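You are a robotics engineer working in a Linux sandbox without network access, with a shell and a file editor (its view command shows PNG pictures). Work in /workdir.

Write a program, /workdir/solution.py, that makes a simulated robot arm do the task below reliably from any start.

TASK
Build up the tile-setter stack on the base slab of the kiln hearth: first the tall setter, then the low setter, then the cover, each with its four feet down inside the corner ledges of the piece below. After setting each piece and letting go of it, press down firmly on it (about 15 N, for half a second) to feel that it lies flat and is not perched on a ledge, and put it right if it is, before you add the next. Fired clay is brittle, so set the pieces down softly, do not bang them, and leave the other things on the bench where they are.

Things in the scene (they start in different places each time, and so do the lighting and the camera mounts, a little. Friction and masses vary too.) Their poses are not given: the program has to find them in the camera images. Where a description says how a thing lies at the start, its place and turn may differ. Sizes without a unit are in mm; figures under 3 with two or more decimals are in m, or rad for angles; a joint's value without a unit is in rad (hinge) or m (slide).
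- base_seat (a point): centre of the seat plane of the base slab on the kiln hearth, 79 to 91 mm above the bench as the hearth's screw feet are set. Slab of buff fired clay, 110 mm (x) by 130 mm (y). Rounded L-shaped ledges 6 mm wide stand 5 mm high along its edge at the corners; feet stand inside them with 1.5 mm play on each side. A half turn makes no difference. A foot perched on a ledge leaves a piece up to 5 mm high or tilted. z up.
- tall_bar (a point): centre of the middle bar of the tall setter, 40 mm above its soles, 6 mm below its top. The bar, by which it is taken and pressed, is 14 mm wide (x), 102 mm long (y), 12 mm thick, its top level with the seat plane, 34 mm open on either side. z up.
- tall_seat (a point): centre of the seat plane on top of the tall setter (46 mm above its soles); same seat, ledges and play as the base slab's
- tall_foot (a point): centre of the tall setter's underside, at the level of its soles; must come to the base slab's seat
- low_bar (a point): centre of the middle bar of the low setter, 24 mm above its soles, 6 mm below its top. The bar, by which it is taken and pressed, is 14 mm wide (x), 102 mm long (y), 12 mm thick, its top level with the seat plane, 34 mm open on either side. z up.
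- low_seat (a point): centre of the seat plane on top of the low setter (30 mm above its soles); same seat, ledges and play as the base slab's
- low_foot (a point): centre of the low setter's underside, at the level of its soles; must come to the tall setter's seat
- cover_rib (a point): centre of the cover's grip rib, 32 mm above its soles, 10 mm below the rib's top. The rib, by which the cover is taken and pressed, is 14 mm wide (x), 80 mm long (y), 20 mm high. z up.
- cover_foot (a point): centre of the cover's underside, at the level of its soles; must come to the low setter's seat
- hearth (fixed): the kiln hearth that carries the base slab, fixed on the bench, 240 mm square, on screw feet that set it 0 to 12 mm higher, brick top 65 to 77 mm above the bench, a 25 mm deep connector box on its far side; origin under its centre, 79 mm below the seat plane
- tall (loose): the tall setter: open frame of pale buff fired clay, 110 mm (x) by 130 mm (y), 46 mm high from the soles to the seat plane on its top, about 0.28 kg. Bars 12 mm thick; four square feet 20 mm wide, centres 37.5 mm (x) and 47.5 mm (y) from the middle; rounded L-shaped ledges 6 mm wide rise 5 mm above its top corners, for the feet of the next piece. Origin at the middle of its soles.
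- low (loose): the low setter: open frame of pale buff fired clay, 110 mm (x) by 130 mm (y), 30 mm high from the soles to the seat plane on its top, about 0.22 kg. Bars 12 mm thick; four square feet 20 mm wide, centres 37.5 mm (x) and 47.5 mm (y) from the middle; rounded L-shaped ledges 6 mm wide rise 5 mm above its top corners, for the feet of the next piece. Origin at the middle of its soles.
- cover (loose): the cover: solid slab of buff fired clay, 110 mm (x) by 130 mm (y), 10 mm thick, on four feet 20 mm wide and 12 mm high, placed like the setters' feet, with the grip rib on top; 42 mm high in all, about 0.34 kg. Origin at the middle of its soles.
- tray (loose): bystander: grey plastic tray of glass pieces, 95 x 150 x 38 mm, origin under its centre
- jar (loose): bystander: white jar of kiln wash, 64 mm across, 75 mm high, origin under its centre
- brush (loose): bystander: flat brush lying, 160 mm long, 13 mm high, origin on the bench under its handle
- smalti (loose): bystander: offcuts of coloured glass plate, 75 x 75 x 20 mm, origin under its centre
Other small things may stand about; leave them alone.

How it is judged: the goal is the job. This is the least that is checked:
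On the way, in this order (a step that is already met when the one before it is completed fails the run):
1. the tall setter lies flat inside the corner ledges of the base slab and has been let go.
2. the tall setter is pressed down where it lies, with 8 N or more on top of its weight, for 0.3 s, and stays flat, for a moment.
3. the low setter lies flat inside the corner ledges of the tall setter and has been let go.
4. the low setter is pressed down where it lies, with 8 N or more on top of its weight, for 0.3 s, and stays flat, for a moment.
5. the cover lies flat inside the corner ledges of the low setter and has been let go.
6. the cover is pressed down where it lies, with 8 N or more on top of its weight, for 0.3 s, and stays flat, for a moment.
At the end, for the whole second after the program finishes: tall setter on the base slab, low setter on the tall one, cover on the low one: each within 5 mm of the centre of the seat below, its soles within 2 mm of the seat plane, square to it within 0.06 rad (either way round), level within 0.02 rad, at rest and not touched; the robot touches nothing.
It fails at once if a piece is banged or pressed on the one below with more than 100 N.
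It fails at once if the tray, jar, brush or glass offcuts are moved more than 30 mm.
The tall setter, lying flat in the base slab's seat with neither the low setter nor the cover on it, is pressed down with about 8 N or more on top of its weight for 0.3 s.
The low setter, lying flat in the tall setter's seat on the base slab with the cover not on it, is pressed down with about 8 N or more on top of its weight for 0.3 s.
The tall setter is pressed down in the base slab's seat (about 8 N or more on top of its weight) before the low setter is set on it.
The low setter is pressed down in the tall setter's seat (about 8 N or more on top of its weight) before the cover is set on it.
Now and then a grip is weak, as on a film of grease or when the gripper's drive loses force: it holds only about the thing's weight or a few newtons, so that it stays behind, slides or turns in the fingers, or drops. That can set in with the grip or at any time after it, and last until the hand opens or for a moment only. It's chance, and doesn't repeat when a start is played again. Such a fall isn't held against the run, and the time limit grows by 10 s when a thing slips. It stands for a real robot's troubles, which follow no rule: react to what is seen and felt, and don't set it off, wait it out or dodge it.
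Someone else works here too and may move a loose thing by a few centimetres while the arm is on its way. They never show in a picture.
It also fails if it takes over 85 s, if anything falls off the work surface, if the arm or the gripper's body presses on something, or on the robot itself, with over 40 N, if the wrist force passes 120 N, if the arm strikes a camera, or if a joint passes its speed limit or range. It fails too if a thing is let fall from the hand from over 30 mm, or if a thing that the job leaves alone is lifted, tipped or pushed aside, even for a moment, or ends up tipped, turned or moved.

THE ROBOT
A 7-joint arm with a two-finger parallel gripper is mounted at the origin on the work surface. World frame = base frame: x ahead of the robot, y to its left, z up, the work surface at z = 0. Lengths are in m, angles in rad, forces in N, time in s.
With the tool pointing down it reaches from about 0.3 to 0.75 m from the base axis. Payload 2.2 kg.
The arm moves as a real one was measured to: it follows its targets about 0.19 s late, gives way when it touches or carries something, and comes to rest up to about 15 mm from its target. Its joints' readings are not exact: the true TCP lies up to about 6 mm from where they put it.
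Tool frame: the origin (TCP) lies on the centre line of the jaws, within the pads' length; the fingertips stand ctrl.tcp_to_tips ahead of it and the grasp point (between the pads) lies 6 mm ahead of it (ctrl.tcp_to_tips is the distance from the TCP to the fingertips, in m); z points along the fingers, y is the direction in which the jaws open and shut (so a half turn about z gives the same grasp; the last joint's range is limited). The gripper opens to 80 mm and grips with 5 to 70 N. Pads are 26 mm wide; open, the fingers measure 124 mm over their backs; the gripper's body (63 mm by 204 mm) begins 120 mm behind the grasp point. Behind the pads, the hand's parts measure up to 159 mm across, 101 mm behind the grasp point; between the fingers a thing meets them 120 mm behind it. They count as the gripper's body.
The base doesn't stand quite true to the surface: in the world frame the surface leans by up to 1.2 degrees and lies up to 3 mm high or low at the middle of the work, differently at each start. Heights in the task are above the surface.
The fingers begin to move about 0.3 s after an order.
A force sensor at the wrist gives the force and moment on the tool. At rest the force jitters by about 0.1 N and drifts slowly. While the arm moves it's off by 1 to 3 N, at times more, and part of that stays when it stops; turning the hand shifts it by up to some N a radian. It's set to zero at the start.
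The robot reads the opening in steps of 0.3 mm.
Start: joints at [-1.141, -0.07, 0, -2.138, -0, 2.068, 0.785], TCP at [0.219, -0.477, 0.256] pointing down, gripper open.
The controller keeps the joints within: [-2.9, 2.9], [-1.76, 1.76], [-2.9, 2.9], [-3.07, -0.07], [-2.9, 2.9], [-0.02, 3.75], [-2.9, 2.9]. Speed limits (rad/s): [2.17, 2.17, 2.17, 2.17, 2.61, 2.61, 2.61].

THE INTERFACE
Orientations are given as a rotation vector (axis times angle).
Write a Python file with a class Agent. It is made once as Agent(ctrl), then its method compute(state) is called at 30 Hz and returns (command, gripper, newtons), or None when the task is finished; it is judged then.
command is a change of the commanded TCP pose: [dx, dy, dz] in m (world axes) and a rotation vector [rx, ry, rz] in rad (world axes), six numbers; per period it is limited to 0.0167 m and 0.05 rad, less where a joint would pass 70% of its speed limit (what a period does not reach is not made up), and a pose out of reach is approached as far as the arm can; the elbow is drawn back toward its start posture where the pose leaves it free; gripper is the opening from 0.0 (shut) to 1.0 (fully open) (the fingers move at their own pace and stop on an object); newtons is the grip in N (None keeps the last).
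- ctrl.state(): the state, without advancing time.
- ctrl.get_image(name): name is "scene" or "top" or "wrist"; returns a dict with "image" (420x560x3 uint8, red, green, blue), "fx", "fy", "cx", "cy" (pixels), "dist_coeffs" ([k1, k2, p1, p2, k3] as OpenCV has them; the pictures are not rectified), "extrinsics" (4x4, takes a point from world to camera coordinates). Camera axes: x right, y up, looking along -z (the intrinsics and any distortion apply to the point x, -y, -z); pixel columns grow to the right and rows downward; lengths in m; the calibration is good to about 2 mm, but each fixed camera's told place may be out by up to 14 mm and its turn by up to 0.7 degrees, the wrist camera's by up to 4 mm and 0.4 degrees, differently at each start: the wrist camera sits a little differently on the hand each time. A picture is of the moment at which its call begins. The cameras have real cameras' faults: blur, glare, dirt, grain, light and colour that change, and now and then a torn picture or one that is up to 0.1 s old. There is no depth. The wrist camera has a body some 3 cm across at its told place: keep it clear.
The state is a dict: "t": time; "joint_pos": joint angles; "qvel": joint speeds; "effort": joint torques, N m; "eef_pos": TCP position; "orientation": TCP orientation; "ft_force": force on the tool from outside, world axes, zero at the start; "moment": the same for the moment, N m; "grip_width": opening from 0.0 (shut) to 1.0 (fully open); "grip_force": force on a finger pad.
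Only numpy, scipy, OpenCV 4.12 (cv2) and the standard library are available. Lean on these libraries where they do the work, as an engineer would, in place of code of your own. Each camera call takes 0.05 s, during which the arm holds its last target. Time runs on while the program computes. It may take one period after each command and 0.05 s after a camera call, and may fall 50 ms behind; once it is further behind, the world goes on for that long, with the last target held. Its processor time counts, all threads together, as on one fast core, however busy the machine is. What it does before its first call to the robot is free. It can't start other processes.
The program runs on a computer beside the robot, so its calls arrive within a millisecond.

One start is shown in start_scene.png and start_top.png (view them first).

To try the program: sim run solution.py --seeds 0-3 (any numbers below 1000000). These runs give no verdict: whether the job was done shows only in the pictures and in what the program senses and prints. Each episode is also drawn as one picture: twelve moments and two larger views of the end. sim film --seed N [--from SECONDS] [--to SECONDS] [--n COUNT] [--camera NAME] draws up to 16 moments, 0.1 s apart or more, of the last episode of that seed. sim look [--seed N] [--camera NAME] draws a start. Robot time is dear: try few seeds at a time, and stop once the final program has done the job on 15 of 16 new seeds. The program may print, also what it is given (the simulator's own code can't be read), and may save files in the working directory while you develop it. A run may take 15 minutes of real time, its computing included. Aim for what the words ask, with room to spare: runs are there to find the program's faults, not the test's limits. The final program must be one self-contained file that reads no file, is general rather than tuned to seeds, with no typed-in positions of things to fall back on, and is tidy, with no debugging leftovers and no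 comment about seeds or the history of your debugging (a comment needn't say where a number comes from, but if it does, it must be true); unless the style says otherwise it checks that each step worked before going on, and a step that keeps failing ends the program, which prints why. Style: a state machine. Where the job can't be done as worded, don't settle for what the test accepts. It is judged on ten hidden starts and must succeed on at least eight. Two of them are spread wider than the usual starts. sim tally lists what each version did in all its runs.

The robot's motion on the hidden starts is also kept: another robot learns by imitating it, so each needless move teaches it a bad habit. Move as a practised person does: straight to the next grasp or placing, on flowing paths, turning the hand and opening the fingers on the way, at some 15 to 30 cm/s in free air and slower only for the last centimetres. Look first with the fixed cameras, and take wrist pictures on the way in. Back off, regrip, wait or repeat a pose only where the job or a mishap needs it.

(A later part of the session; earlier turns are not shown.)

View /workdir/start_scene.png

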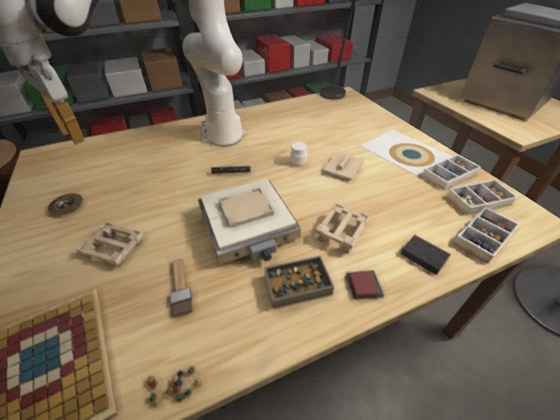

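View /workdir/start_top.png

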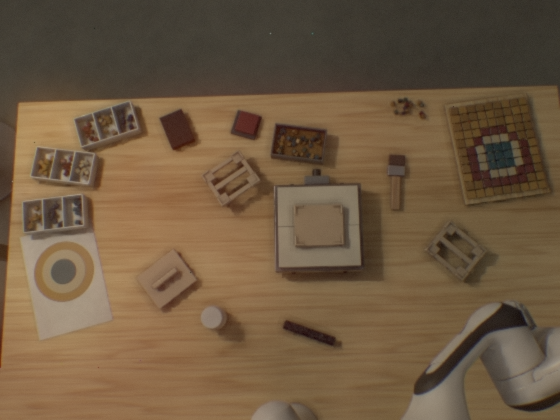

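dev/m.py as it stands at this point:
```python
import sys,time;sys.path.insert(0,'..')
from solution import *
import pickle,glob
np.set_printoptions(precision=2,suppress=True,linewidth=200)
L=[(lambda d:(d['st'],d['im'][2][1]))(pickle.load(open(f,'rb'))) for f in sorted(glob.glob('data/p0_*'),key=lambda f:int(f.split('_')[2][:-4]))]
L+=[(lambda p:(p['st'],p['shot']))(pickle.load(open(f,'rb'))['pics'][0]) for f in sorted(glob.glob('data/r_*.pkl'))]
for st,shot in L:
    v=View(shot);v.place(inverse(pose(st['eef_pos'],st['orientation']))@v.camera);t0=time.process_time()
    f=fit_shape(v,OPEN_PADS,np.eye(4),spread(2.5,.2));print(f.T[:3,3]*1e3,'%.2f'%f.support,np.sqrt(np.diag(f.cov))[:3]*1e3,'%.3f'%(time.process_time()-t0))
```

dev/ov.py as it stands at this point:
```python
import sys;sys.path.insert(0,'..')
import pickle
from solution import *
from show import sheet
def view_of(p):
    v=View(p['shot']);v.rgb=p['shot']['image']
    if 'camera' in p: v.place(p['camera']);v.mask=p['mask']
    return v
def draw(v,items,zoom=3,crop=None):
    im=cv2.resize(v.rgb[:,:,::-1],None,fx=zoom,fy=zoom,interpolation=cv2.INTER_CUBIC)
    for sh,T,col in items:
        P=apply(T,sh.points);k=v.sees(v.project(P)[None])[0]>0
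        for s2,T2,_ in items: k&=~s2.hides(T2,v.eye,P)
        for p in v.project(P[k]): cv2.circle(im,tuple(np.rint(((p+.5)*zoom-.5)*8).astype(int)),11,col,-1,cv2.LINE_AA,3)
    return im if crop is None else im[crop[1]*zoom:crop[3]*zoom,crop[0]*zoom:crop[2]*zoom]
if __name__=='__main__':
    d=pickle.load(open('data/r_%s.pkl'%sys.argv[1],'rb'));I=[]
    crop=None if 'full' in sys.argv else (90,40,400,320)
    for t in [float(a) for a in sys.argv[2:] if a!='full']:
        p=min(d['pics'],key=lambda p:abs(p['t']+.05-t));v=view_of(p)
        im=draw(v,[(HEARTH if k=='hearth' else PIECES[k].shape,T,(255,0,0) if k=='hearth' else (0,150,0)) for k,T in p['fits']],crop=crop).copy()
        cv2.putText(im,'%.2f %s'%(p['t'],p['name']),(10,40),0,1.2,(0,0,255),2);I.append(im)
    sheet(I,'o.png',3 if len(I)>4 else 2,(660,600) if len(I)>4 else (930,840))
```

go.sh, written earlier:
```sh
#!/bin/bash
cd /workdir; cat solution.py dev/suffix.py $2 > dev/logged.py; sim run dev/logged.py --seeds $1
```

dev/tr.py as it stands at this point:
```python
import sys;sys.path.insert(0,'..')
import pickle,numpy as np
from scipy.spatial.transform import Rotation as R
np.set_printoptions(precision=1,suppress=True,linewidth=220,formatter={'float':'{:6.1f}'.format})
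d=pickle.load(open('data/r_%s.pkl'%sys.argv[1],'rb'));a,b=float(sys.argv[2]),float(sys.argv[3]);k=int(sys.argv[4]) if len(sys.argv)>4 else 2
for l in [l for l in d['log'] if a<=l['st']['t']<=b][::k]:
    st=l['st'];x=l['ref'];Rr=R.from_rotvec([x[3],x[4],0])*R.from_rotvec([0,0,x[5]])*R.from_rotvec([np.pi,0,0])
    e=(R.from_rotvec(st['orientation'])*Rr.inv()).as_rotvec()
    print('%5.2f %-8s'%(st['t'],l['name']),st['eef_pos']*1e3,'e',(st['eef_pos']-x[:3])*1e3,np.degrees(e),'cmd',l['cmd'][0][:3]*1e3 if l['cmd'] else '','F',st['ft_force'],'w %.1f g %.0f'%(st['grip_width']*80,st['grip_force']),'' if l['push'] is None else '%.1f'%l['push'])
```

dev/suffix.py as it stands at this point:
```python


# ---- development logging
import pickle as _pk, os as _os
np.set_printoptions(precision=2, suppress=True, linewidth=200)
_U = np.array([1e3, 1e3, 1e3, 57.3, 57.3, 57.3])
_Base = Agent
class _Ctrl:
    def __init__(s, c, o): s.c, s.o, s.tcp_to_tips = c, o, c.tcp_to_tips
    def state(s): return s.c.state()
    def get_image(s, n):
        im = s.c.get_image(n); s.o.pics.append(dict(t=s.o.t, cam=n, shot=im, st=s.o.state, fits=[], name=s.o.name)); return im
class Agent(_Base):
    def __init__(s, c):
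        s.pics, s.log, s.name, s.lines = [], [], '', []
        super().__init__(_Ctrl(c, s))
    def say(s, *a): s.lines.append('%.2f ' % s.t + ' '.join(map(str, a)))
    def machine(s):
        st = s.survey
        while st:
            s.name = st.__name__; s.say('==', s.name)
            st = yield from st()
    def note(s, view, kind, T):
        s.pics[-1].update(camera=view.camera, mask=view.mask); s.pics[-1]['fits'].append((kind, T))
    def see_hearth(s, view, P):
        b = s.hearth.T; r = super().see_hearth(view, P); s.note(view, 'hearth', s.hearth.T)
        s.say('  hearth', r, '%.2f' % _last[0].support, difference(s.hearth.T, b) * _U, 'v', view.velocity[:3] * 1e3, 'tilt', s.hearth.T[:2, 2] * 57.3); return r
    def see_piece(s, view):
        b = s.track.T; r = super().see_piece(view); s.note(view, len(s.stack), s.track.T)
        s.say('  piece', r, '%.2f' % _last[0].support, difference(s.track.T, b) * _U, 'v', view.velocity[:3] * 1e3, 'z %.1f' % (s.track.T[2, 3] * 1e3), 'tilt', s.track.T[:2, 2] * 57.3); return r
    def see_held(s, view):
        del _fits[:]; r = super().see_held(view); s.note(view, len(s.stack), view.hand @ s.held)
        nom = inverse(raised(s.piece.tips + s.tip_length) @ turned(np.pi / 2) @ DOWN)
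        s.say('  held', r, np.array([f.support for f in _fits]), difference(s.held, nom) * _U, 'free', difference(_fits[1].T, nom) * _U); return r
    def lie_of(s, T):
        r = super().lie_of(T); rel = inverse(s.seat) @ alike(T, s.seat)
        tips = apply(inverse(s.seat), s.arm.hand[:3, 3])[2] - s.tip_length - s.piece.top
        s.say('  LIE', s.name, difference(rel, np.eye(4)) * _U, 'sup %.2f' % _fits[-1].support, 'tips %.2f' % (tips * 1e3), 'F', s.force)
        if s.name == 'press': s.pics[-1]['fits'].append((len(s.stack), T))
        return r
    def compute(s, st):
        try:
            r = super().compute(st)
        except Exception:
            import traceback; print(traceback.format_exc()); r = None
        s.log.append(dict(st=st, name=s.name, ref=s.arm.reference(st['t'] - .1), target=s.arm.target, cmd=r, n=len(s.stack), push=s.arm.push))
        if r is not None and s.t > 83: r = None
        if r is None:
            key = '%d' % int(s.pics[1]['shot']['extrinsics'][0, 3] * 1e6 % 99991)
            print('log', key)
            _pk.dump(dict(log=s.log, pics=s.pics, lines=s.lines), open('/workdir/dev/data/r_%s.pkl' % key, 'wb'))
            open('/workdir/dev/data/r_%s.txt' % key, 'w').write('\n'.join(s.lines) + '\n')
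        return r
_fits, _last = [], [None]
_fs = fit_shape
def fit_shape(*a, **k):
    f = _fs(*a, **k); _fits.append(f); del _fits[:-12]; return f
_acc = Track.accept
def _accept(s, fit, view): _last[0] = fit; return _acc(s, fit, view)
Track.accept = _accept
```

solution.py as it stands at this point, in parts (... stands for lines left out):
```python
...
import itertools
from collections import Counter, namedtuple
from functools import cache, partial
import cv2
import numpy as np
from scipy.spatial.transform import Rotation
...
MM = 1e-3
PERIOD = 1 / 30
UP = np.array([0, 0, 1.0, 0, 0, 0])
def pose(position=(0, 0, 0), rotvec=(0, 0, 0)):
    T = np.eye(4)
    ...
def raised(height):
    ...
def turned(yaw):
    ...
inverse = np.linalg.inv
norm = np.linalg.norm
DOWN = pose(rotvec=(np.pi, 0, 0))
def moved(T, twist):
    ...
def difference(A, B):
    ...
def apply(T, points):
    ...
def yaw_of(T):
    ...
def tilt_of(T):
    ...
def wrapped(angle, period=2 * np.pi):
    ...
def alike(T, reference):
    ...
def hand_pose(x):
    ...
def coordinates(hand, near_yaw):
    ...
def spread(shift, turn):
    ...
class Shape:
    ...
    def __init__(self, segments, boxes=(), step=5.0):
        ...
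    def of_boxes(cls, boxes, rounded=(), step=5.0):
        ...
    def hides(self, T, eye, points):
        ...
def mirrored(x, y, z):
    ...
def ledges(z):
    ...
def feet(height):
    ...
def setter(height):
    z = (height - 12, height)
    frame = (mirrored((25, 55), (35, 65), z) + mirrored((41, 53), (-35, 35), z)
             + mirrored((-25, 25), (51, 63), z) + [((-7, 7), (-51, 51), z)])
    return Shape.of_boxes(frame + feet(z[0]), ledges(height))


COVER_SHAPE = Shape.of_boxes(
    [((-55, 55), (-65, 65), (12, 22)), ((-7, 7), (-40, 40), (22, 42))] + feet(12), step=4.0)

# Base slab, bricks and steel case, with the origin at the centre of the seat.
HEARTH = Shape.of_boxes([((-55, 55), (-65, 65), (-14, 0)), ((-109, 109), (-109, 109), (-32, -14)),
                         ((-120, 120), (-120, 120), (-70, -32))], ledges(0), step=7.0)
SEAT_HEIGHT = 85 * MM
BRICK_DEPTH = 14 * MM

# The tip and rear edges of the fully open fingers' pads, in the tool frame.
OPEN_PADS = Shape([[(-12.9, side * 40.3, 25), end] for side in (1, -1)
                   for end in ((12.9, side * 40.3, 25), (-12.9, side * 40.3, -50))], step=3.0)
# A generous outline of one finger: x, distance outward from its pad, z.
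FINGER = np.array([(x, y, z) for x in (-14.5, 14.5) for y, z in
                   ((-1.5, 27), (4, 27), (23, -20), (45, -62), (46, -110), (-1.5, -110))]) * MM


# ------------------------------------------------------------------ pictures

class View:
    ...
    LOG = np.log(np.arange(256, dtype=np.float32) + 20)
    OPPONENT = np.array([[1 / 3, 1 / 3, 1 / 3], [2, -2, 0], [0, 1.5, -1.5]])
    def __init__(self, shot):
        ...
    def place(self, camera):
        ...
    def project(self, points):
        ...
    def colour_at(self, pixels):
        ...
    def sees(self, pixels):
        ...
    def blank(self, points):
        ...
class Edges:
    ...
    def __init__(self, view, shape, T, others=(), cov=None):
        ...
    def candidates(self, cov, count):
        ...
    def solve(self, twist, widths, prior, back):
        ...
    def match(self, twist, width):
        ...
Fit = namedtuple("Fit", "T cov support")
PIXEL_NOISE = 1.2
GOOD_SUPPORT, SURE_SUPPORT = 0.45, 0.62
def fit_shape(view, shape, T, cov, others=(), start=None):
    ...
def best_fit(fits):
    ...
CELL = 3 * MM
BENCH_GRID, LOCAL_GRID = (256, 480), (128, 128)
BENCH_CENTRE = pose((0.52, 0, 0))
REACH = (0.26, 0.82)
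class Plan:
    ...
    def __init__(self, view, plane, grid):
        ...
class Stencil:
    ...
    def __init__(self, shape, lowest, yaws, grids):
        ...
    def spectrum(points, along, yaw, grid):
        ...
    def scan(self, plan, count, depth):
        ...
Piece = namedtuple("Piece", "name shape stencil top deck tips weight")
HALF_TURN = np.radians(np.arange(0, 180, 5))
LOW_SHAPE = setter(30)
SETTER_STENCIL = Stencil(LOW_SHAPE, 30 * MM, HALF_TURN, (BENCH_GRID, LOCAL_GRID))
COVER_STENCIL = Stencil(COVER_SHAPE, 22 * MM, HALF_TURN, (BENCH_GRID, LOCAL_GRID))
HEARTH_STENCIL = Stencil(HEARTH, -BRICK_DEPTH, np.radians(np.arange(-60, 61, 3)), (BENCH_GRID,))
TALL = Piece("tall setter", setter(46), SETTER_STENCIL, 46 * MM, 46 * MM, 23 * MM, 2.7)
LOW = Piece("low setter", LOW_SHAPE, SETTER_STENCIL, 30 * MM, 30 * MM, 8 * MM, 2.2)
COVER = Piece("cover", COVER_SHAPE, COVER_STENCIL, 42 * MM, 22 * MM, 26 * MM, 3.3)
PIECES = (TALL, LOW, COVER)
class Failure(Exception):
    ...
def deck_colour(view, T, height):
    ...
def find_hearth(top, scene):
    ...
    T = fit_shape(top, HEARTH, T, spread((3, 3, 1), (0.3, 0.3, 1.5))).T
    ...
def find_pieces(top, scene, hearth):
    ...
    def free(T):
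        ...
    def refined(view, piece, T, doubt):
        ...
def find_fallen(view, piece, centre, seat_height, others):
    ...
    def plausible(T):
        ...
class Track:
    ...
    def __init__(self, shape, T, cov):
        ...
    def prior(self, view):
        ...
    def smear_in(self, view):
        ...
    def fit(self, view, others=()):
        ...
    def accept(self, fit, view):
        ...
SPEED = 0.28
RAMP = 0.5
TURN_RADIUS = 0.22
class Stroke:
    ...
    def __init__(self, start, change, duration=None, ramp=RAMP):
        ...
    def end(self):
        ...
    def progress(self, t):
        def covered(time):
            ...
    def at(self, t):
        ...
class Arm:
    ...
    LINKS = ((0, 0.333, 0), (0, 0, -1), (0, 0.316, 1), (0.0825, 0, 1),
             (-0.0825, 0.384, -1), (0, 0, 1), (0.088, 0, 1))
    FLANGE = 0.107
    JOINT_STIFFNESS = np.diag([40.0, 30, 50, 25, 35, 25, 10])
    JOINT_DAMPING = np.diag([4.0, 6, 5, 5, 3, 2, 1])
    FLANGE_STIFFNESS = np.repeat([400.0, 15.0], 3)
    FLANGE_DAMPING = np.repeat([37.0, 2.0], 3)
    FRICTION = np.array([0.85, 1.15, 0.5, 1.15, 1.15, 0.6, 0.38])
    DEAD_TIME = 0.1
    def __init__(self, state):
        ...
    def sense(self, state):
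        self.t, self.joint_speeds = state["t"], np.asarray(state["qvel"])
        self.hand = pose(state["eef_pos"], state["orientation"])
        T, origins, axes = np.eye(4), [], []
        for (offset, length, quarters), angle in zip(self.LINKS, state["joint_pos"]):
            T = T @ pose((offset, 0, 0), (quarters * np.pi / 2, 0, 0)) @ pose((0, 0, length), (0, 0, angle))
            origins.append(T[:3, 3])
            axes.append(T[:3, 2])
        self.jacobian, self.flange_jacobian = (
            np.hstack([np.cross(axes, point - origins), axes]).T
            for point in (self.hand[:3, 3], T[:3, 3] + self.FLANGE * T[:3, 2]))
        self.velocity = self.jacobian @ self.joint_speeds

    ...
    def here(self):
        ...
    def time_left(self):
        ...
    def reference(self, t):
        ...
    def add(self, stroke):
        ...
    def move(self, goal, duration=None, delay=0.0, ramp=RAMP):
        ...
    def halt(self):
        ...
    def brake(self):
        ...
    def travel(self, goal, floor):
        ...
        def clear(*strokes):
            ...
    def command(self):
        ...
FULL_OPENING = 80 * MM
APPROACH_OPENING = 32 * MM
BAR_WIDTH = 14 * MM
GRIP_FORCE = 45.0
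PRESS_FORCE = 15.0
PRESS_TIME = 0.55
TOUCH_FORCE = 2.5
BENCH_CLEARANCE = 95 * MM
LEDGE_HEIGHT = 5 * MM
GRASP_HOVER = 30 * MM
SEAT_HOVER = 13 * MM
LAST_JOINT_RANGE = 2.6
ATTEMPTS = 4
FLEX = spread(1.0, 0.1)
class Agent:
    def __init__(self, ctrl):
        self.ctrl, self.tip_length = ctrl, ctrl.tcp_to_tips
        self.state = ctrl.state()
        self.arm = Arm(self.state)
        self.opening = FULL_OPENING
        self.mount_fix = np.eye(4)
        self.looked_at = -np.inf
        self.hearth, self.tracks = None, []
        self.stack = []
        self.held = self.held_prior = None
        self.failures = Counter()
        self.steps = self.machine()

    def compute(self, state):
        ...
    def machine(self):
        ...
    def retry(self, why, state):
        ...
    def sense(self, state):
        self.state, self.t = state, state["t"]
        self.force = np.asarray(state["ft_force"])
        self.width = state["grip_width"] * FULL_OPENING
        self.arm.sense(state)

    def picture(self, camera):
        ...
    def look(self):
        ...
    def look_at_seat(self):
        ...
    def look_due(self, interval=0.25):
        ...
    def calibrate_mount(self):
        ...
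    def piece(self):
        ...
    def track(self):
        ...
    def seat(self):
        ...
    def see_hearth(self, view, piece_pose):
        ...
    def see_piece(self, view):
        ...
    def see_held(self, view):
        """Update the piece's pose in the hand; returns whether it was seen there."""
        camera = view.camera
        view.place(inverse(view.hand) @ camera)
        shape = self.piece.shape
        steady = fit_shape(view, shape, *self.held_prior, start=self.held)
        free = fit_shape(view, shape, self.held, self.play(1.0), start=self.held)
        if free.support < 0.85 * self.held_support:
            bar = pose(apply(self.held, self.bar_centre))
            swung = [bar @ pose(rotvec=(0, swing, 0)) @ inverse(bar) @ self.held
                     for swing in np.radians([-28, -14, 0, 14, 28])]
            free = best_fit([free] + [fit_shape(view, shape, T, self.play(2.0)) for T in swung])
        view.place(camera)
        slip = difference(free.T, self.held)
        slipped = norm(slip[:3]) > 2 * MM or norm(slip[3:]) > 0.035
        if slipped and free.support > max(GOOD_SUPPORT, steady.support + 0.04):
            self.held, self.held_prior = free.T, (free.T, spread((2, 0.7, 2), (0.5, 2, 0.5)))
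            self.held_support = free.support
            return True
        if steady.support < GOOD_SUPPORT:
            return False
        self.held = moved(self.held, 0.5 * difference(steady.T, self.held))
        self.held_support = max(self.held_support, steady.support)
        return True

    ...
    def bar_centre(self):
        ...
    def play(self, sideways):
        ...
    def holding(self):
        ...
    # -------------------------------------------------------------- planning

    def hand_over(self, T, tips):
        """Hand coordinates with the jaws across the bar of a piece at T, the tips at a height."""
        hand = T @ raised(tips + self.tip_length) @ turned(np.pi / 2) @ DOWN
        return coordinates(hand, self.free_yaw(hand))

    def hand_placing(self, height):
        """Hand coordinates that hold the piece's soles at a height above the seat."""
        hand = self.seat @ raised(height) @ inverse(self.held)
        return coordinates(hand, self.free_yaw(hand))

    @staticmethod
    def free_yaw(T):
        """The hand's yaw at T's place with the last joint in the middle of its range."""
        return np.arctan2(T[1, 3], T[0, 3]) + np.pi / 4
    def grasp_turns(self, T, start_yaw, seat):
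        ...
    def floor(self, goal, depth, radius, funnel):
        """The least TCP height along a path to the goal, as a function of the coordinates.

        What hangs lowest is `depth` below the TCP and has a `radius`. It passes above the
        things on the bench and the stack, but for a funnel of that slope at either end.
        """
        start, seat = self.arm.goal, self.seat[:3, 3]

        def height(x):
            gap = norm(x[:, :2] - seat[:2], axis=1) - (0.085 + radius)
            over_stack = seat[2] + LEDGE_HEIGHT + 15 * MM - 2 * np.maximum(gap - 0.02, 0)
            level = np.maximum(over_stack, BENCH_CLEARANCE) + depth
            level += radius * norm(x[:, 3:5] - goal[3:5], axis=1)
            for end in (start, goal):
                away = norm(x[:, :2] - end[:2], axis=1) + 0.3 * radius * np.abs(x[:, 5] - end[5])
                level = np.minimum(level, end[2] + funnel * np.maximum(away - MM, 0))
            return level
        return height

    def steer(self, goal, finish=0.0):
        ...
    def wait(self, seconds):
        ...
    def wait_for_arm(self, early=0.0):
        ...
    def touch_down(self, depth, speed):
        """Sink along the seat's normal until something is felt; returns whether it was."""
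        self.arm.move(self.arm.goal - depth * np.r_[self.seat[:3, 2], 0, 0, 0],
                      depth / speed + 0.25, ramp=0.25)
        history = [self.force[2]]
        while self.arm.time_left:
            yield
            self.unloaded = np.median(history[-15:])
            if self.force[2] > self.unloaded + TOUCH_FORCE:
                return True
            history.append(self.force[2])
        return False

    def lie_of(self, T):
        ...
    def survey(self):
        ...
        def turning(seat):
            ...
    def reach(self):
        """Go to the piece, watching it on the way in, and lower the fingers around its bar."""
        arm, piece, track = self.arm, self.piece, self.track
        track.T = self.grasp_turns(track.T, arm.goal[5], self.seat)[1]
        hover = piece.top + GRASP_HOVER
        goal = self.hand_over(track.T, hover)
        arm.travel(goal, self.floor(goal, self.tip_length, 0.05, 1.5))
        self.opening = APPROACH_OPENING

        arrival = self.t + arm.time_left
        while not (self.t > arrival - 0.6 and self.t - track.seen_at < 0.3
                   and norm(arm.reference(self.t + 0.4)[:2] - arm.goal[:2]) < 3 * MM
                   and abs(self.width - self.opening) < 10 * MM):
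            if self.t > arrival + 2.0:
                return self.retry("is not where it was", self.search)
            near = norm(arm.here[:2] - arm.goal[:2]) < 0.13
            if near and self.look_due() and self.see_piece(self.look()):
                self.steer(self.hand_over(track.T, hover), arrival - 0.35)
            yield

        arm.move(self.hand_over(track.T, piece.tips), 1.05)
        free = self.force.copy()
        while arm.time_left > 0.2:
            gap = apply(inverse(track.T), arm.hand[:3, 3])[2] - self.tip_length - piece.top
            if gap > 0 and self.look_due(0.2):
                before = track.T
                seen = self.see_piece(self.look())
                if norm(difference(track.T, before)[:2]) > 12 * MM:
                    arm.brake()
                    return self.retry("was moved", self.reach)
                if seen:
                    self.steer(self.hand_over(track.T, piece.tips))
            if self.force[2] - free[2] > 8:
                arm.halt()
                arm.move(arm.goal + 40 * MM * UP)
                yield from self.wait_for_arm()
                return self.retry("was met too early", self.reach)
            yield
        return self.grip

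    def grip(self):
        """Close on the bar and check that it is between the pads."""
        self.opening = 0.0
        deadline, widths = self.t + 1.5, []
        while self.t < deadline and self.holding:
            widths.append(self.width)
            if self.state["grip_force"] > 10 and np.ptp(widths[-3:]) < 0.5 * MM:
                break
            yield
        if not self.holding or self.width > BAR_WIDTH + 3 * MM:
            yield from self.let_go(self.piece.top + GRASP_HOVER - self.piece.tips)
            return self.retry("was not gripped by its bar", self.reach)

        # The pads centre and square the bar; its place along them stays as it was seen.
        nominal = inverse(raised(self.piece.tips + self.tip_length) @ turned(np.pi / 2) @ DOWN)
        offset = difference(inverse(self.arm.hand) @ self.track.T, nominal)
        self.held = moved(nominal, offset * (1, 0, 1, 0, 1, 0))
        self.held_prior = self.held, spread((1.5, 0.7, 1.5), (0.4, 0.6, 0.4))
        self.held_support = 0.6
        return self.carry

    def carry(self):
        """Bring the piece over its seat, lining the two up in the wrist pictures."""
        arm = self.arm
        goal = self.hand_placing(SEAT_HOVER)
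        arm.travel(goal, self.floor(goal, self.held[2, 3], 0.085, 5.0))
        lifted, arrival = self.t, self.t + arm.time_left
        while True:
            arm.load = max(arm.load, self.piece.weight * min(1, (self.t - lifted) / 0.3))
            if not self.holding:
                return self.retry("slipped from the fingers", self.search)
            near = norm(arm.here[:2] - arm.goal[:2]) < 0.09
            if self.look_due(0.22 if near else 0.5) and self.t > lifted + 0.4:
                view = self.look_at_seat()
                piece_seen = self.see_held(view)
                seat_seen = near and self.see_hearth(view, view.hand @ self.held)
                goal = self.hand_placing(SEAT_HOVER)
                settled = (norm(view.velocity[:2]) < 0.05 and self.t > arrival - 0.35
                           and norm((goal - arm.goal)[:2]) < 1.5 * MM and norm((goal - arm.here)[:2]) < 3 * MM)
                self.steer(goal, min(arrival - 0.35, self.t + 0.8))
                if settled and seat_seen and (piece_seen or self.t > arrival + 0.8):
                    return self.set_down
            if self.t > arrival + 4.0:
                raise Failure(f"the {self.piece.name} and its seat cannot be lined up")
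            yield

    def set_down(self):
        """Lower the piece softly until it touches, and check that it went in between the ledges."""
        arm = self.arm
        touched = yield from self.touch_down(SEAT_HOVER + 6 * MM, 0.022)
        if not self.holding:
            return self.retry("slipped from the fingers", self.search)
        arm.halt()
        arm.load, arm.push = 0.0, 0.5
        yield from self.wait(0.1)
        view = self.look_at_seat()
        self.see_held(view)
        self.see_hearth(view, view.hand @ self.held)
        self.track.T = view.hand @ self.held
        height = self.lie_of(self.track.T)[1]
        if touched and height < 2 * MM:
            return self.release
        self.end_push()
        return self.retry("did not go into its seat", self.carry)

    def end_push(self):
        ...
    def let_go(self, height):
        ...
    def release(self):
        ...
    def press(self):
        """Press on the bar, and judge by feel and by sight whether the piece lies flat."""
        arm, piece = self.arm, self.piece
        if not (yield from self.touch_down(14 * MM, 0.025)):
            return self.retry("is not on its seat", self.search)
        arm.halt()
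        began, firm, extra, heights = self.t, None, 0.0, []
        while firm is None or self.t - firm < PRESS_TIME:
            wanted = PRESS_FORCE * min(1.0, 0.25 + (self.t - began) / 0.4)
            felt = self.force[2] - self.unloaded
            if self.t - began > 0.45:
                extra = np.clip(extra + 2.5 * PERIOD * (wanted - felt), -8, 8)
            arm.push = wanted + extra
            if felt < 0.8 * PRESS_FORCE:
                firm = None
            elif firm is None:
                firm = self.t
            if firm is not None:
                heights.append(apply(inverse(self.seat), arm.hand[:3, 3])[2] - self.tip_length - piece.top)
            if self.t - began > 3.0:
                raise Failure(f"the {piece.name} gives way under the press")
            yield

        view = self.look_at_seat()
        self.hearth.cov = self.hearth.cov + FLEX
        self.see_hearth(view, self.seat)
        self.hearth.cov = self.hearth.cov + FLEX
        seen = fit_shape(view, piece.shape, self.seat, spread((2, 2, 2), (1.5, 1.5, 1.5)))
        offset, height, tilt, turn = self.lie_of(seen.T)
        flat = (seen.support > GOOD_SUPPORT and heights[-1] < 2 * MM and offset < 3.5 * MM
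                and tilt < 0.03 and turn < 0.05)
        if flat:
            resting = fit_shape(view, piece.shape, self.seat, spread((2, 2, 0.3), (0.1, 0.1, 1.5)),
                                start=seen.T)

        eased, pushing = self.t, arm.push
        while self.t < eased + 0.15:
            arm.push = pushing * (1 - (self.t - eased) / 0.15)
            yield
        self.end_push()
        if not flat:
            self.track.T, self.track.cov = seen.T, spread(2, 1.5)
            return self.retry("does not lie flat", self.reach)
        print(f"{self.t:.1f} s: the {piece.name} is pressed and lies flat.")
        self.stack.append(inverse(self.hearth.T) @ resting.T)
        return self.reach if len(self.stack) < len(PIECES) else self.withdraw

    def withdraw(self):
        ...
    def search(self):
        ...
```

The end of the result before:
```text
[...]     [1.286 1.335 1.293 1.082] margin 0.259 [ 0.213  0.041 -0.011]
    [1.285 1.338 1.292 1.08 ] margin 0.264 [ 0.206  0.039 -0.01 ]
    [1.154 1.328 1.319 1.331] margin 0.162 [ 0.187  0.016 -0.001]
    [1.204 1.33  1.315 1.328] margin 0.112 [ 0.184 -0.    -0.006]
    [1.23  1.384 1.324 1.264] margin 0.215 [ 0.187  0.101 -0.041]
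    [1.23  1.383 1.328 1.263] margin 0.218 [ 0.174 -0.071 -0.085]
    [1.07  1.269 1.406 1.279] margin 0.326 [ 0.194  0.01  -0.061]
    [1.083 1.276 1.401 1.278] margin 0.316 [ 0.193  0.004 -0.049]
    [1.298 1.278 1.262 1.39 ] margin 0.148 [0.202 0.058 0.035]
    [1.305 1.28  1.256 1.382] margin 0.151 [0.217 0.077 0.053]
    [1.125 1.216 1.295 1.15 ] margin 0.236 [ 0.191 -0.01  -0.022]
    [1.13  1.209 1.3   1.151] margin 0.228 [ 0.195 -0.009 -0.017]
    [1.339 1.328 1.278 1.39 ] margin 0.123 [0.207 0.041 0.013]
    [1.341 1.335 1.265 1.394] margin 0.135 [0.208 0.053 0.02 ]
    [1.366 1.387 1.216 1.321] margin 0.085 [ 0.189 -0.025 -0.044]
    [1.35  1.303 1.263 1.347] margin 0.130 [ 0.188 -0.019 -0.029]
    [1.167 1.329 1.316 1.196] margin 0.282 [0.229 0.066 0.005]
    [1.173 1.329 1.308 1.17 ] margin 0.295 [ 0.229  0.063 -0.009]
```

```bash
cd /workdir/dev; cat > n.py <<'E'
import sys,time;sys.path.insert(0,'..')
from solution import *
import pickle,glob
np.set_printoptions(precision=2,suppress=True,linewidth=200)
for k in ('37168','91198'):
    p=pickle.load(open('data/r_%s.pkl'%k,'rb'))['pics'][4];H=pose(p['st']['eef_pos'],p['st']['orientation']);print((inverse(H)@View(p['shot']).camera@inverse(p['camera'])@H)[:3,3]*1e3)
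L=[(lambda d:(d['st'],d['im'][2][1]))(pickle.load(open(f,'rb'))) for f in sorted(glob.glob('data/p0_*'),key=lambda f:int(f.split('_')[2][:-4]))]
acc=0
for i,(st,shot) in enumerate(L):
    if i in (3,15): continue
    v=View(shot);v.place(inverse(pose(st['eef_pos'],st['orientation']))@v.camera)
    f=fit_shape(v,OPEN_PADS,np.eye(4),spread(2.5,.2))
    y=np.r_[np.arange(-85,-30,.125),np.arange(30,85,.125)];z=np.arange(35,-70,-.125)
    P=np.stack(np.broadcast_arrays(12.9,y[None],z[:,None]),-1)*MM
    acc=acc+cv2.remap(shot['image'],v.project(apply(f.T,P)).astype(np.float32),None,cv2.INTER_LINEAR).astype(float)/14
im=np.ascontiguousarray(acc[:,:,::-1].astype(np.uint8))
for zz in range(30,-70,-10): cv2.putText(im,str(zz),(425,int((35-zz)*8)),0,.5,(255,0,0));cv2.line(im,(0,int((35-zz)*8)),(880,int((35-zz)*8)),(255,0,0))
for yy in (40,50,60,70,80):
    for c in (int((85-yy)*8),440+int((yy-30)*8)): cv2.line(im,(c,0),(c,840),(255,0,0))
cv2.imwrite('o.png',cv2.resize(im,None,fx=1.5,fy=1.5))
E
python3 n.py
```

View /workdir/dev/o.png

```text
[2.67 5.97 0.21]
[5.63 5.87 0.02]
```

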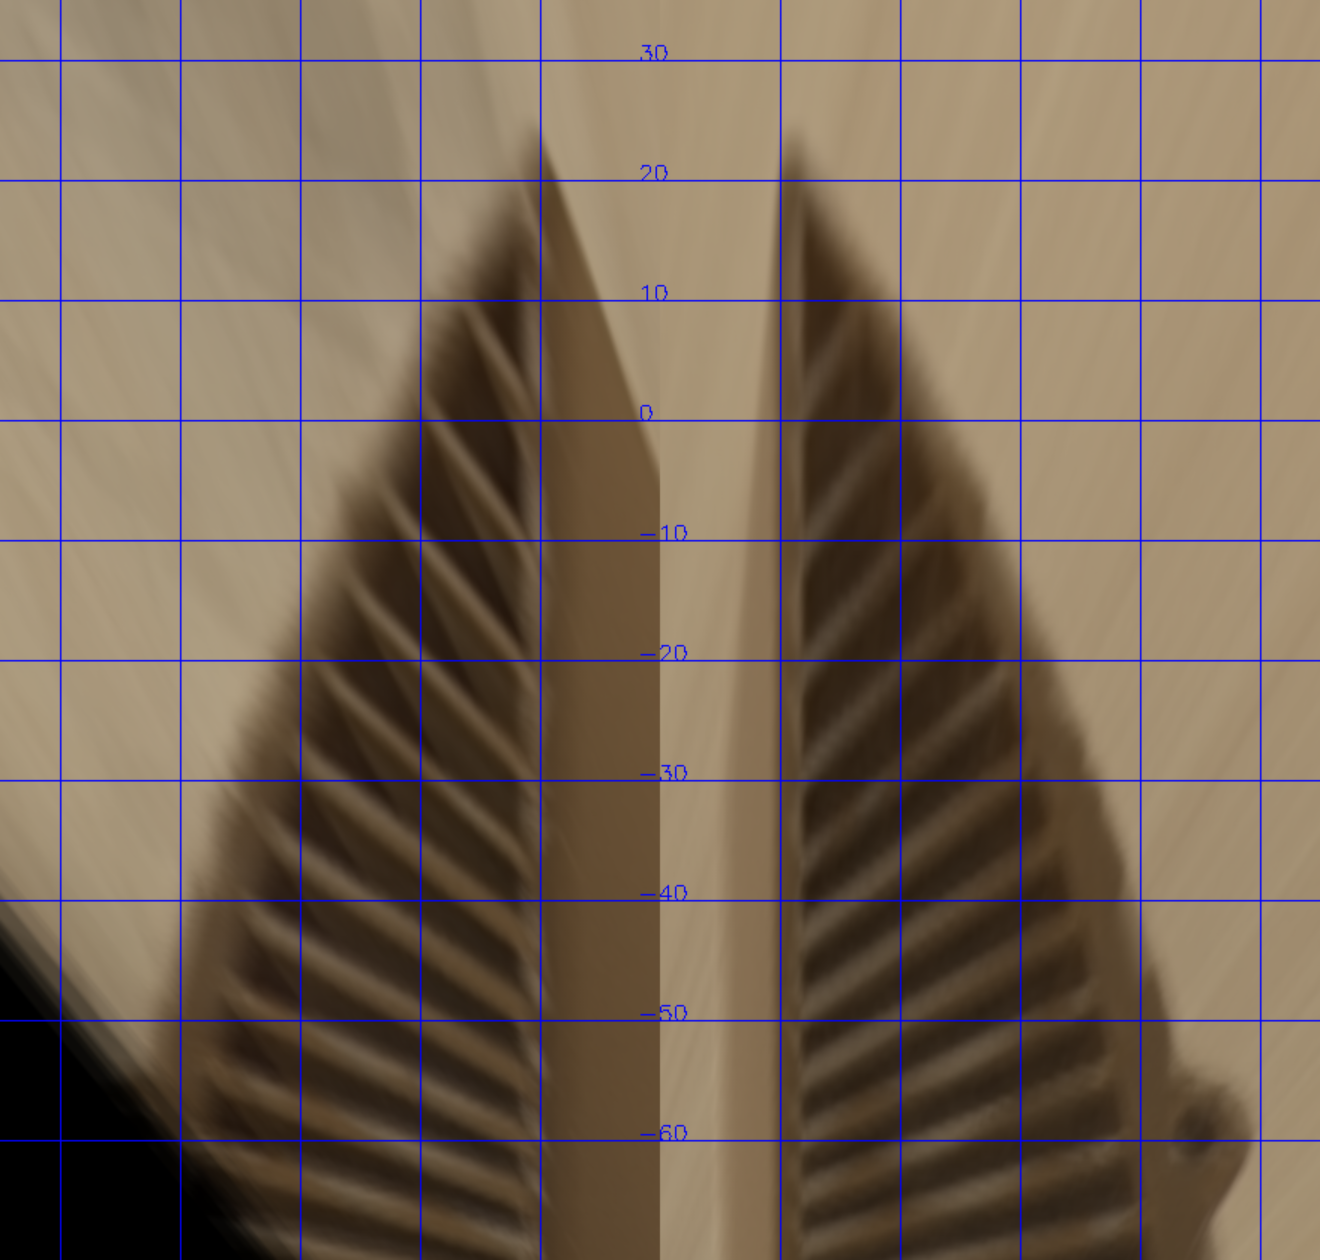

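```bash
cd /workdir; python3 - <<'E'
exec(open('/workdir/dev/ed.py').read())
between("# The tip and rear edges","# A generous",'''# The outline of the fully open fingers as the wrist camera sees it, in the tool frame.
FINGER_OUTLINE = np.array([(-12.9, 40.3, -70), (-12.9, 40.3, 25), (12.9, 40.6, 25),
                           (12.9, 52.8, 0), (12.9, 65.3, -28), (12.9, 71.8, -50)])
OPEN_FINGERS = Shape([segment for side in (1, -1)
                      for segment in itertools.pairwise(FINGER_OUTLINE * (1, side, 1))], step=3.0)
''')
rep("OPEN_PADS","OPEN_FINGERS")
rep("((-1.5, 27), (4, 27), (23, -20), (45, -62), (46, -110), (-1.5, -110))","((-1.5, 27), (4, 27), (24, -20), (42, -60), (44, -110), (-1.5, -110))")
save()
E
cd dev; export OMP_NUM_THREADS=1 OPENBLAS_NUM_THREADS=1; sed -i s/OPEN_PADS/OPEN_FINGERS/ m.py; python3 m.py
```

```text
[-2.44  1.79 -0.37] 0.72 [0.18 0.13 0.71] 0.011
[-1.74 -1.93  0.24] 0.68 [0.18 0.12 0.68] 0.011
[-3.15  1.53  1.85] 0.71 [0.18 0.13 0.74] 0.010
[0.02 0.45 0.31] 0.70 [0.18 0.14 0.73] 0.011
[0.71 0.75 3.92] 0.78 [0.16 0.11 0.67] 0.011
[3.19 1.87 1.34] 0.76 [0.17 0.12 0.75] 0.011
[-0.23  1.79 -2.35] 0.74 [0.17 0.11 0.66] 0.011
[-0.22 -0.26  0.04] 0.71 [0.17 0.12 0.67] 0.011
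[-1.29 -0.7   0.65] 0.70 [0.18 0.11 0.68] 0.009
[-0.23  2.64 -0.05] 0.74 [0.17 0.12 0.68] 0.009
[-2.08 -1.74  1.92] 0.68 [0.19 0.13 0.72] 0.010
[-3.07  1.88  2.78] 0.81 [0.17 0.11 0.68] 0.009
[ 0.7   0.41 -1.29] 0.72 [0.17 0.11 0.67] 0.010
[-0.41  3.   -0.49] 0.77 [0.16 0.12 0.68] 0.010
[-1.98  1.79  0.44] 0.67 [0.19 0.15 0.81] 0.010
[-0.07 -2.87  1.39] 0.63 [0.2  0.16 0.87] 0.010
[-1.77 -1.92  0.31] 0.68 [0.18 0.12 0.68] 0.010
[-3.15  1.53  1.82] 0.71 [0.18 0.13 0.74] 0.009
[-2.21  2.02 -1.  ] 0.68 [0.18 0.14 0.73] 0.010
[0.73 0.74 3.9 ] 0.78 [0.16 0.11 0.67] 0.009
[0.02 0.46 0.27] 0.70 [0.18 0.14 0.73] 0.010
```

```bash
cd /workdir/dev; cat > n.py <<'E'
import sys,time;sys.path.insert(0,'..')
from ov import *
import pickle,glob
np.set_printoptions(precision=2,suppress=True,linewidth=200)
L=[(lambda d:(d['st'],d['im'][2][1]))(pickle.load(open(f,'rb'))) for f in sorted(glob.glob('data/p0_*'),key=lambda f:int(f.split('_')[2][:-4]))]
V=[]
for st,shot in L:
    v=View(shot);v.rgb=shot['image'];v.place(inverse(pose(st['eef_pos'],st['orientation']))@v.camera);V.append(v)
def sh(p):
    O=np.array([(p[0],p[7],-70),(p[1],p[2],25),(12.9,p[3],25),(12.9,p[4],0),(12.9,p[5],-28),(12.9,p[6],-50)])
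    return Shape([s for side in (1,-1) for s in itertools.pairwise(O*(1,side,1))],step=3.)
p=np.array([-12.9,-12.9,40.3,40.6,52.8,65.3,71.8,40.3])
def ev(p): S=sh(p);return [fit_shape(v,S,np.eye(4),spread(2.2,.2)) for v in V]
best=np.mean([f.support for f in ev(p)])
for d in (.6,.4,.25):
    for i in (0,1,3,4,5,6,7):
        for s in (1,-1):
            while True:
                q=p.copy();q[i]+=s*d;r=np.mean([f.support for f in ev(q)])
                if r<=best: break
                p,best=q,r
    print(p,best)
F=ev(p)
for f in F: print(f.T[:3,3]*1e3,'%.2f'%f.support)
sheet([draw(V[i],[(sh(p),F[i].T,(0,255,0))],crop=(20,215,450,420)) for i in (15,14,3,0)],'o.png',2,(960,460))
E
export OMP_NUM_THREADS=1 OPENBLAS_NUM_THREADS=1; python3 n.py
```

View /workdir/dev/o.png

```text
[-12.9 -12.9  40.3  40.6  53.4  65.9  72.4  40.3] 0.7313599011140356
[-12.9 -12.5  40.3  40.6  53.8  65.9  72.4  40.3] 0.7402924619156548
[-12.9  -12.5   40.3   40.35  53.8   65.9   72.65  40.3 ] 0.7443261733698932
[-2.65  1.79 -0.85] 0.73
[-1.95 -1.91 -0.4 ] 0.71
[-3.35  1.55  1.15] 0.76
[-0.58  1.37  0.78] 0.74
[0.51 0.77 3.37] 0.81
[2.94 1.9  0.76] 0.75
[-0.49  1.82 -2.69] 0.74
[-0.51 -0.22 -0.52] 0.72
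[-1.52 -0.69  0.1 ] 0.73
[-0.42  2.66 -0.5 ] 0.77
[-2.54 -1.66  1.95] 0.76
[-3.31  1.9   2.15] 0.82
[ 0.51  0.41 -1.77] 0.74
[-0.62  3.02 -1.08] 0.79
[-2.16  1.84 -0.1 ] 0.68
[-0.33 -2.88  0.77] 0.65
```

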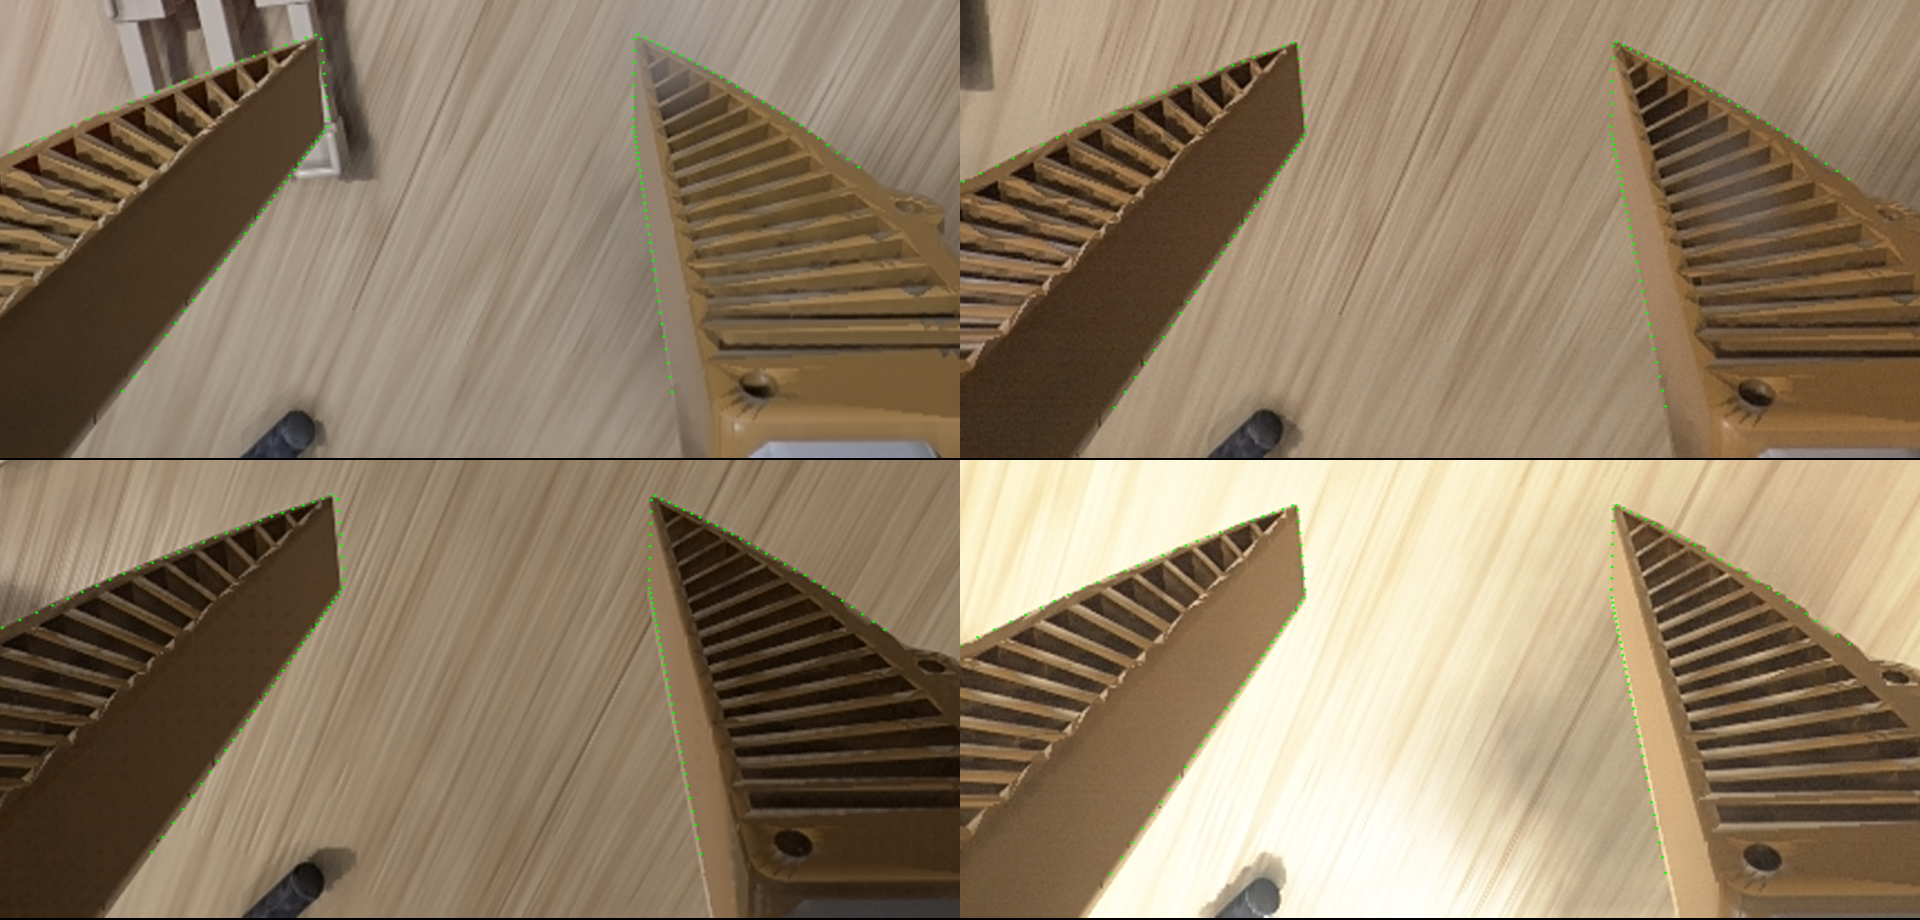

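```bash
cd /workdir; python3 - <<'E'
exec(open('/workdir/dev/ed.py').read())
rep("""(-12.9, 40.3, 25), (12.9, 40.6, 25),
                           (12.9, 52.8, 0), (12.9, 65.3, -28), (12.9, 71.8, -50)])""","""(-12.6, 40.3, 25), (12.9, 40.4, 25),
                           (12.9, 53.6, 0), (12.9, 65.9, -28), (12.9, 72.5, -50)])""")
rep("spread((1.5, 0.7, 1.5), (0.4, 0.6, 0.4))","spread((1.5, 1.2, 1.5), (0.4, 0.6, 0.4))")
rep("spread((2, 0.7, 2), (0.5, 2, 0.5))","spread((2, 1.2, 2), (0.5, 2, 0.5))")
rep("BENCH_CLEARANCE = 95 * MM","BENCH_CLEARANCE = 100 * MM")
rep('''    def see_hearth(''','''    @property
    def seat_doubt(self):
        """How much higher the seat may be than it is taken to be."""
        return 2.5 * np.sqrt(self.hearth.cov[2, 2])

    def see_hearth(''')
rep("        start, seat = self.arm.goal, self.seat[:3, 3]\n","        start, seat = self.arm.goal, self.seat[:3, 3] + (0, 0, self.seat_doubt)\n")
rep('''    def hand_placing(self, height):
        """Hand coordinates that hold the piece's soles at a height above the seat."""
        hand = self.seat @ raised(height) @ inverse(self.held)
''','''    def hand_placing(self):
        """Hand coordinates that hold the piece square to its seat, just above the ledges."""
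        hand = self.seat @ pose((*self.nudge, SEAT_HOVER + self.seat_doubt)) @ inverse(self.held)
''')
rep("self.hand_placing(SEAT_HOVER)","self.hand_placing()",2)
rep("        self.held_support = 0.6\n","        self.held_support, self.nudge = 0.6, np.zeros(2)\n")
rep('''        self.force = np.asarray(state["ft_force"])
''','''        self.wrench = np.r_[state["ft_force"], state["moment"]]
''')
between("        history = [self.force[2]]","    def lie_of",'''        history = []
        while self.arm.time_left:
            history.append(self.wrench)
            self.untouched = np.median(history[-15:], axis=0)
            yield
            if self.felt[2] > TOUCH_FORCE:
                return True
        return False

    @property
    def felt(self):
        """Force and moment that have come on since the hand was last in free air."""
        return self.wrench - self.untouched

    def feel_for_ledge(self):
        """Lean on the perched piece; returns where it is borne, seen from the middle of its soles."""
        self.arm.push = 3.0
        yield from self.wait(0.3)
        samples = []
        for _ in range(8):
            yield
            samples.append(self.felt)
        force, moment = np.split(np.mean(samples, axis=0), 2)
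        moment -= np.cross(self.track.T[:3, 3] - self.arm.flange, force)
        return (np.array([-moment[1], moment[0], 0]) / max(force[2], 1.0) @ self.seat[:3, :3])[:2]

''')
rep('''        self.jacobian, self.flange_jacobian = (
            np.hstack([np.cross(axes, point - origins), axes]).T
            for point in (self.hand[:3, 3], T[:3, 3] + self.FLANGE * T[:3, 2]))''','''        self.flange = T[:3, 3] + self.FLANGE * T[:3, 2]
        self.jacobian, self.flange_jacobian = (np.hstack([np.cross(axes, point - origins), axes]).T
                                               for point in (self.hand[:3, 3], self.flange))''')
rep("        free = self.force.copy()\n","        self.untouched = self.wrench\n")
rep("self.force[2] - free[2] > 8","self.felt[2] > 8")
rep("felt = self.force[2] - self.unloaded","felt = self.felt[2]")
rep("touch_down(SEAT_HOVER + 6 * MM, 0.022)","touch_down(SEAT_HOVER + self.seat_doubt + 5 * MM, 0.022)")
rep('''        height = self.lie_of(self.track.T)[1]
        if touched and height < 2 * MM:
            return self.release
''','''        offset, height, _, _ = self.lie_of(self.track.T)
        if touched and height < 2 * MM:
            return self.release
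        if touched and offset < norm(self.nudge) + 1.2 * MM:
            # It is where it was meant to be, so sight is no guide: move off the ledge by feel.
            borne = yield from self.feel_for_ledge()
            self.nudge -= 1.8 * MM * borne / max(norm(borne), 40 * MM)
''')
rep('''        flat = (seen.support > GOOD_SUPPORT and heights[-1] < 2 * MM and offset < 3.5 * MM
                and tilt < 0.03 and turn < 0.05)
        if flat:
            resting = fit_shape(view, piece.shape, self.seat, spread((2, 2, 0.3), (0.1, 0.1, 1.5)),
                                start=seen.T)
''','''        looks_flat = offset < 4 * MM and height < 1.8 * MM and tilt < 0.03 and turn < 0.05
        if self.flat_feel is None:
            flat = heights[-1] < 3 * MM and looks_flat
        else:
            flat = heights[-1] < self.flat_feel + 1.5 * MM and (looks_flat or seen.support < SURE_SUPPORT)
        resting = fit_shape(view, piece.shape, self.seat, spread((1.5, 1.5, 0.2), (0.1, 0.1, 1.0)))
''')
rep("        self.stack.append(","        self.flat_feel = heights[-1]\n        self.stack.append(")
rep("        self.stack = []\n","        self.stack, self.flat_feel = [], None\n")
save()
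E
sed -i "s/'F', s.force/'F', s.wrench/" dev/suffix.py; dev/go.sh 2-5
```

```text
seed 2: ran (14.96 s, 0.49 s of it while the program computed)
  peaks (forces smoothed over 0.04 s; joint_speed as a share of its limit): {'wrist_N': 40.18, 'joint_speed': 0.57}; upsets: ['tall was moved 19 mm at 3.6 s']
  printed:
    8.8 s: the tall setter did not go into its seat; trying again.
    Stopped at 13.6 s: the tall setter and its seat cannot be lined up.
    log 37168
seed 3: ran (37.62 s, 0.47 s of it while the program computed)
  peaks (forces smoothed over 0.04 s; joint_speed as a share of its limit): {'wrist_N': 14.66, 'joint_speed': 0.57}; upsets: ['tall was moved 25 mm at 2.9 s']
  printed:
    12.8 s: the tall setter is pressed and lies flat.
    16.5 s: the low setter slipped from the fingers; trying again.
    25.9 s: the low setter is pressed and lies flat.
    35.5 s: the cover is pressed and lies flat.
    log 91198
seed 4: ran (23.89 s, 0.44 s of it while the program computed)
  peaks (forces smoothed over 0.04 s; joint_speed as a share of its limit): {'wrist_N': 15.24, 'joint_speed': 0.41}
  printed:
    10.3 s: the tall setter is pressed and lies flat.
    16.7 s: the low setter did not go into its seat; trying again.
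    18.7 s: the low setter did not go into its seat; trying again.
    20.7 s: the low setter did not go into its seat; trying again.
    Stopped at 22.6 s: the low setter did not go into its seat, 4 times.
    log 67677
seed 5: ran (37.69 s, 0.71 s of it while the program computed)
  peaks (forces smoothed over 0.04 s; joint_speed as a share of its limit): {'wrist_N': 14.71, 'joint_speed': 0.57}
  printed:
    5.9 s: the tall setter slipped from the fingers; trying again.
    15.8 s: the tall setter is pressed and lies flat.
    25.8 s: the low setter is pressed and lies flat.
    35.6 s: the cover is pressed and lies flat.
    log 40546
seed 2 drawn, picture: /workdir/pics/film_27_2.png
seed 3 drawn, picture: /workdir/pics/film_27_3.png
seed 4 drawn, picture: /workdir/pics/film_27_4.png
seed 5 drawn, picture: /workdir/pics/film_27_5.png
4 run
```

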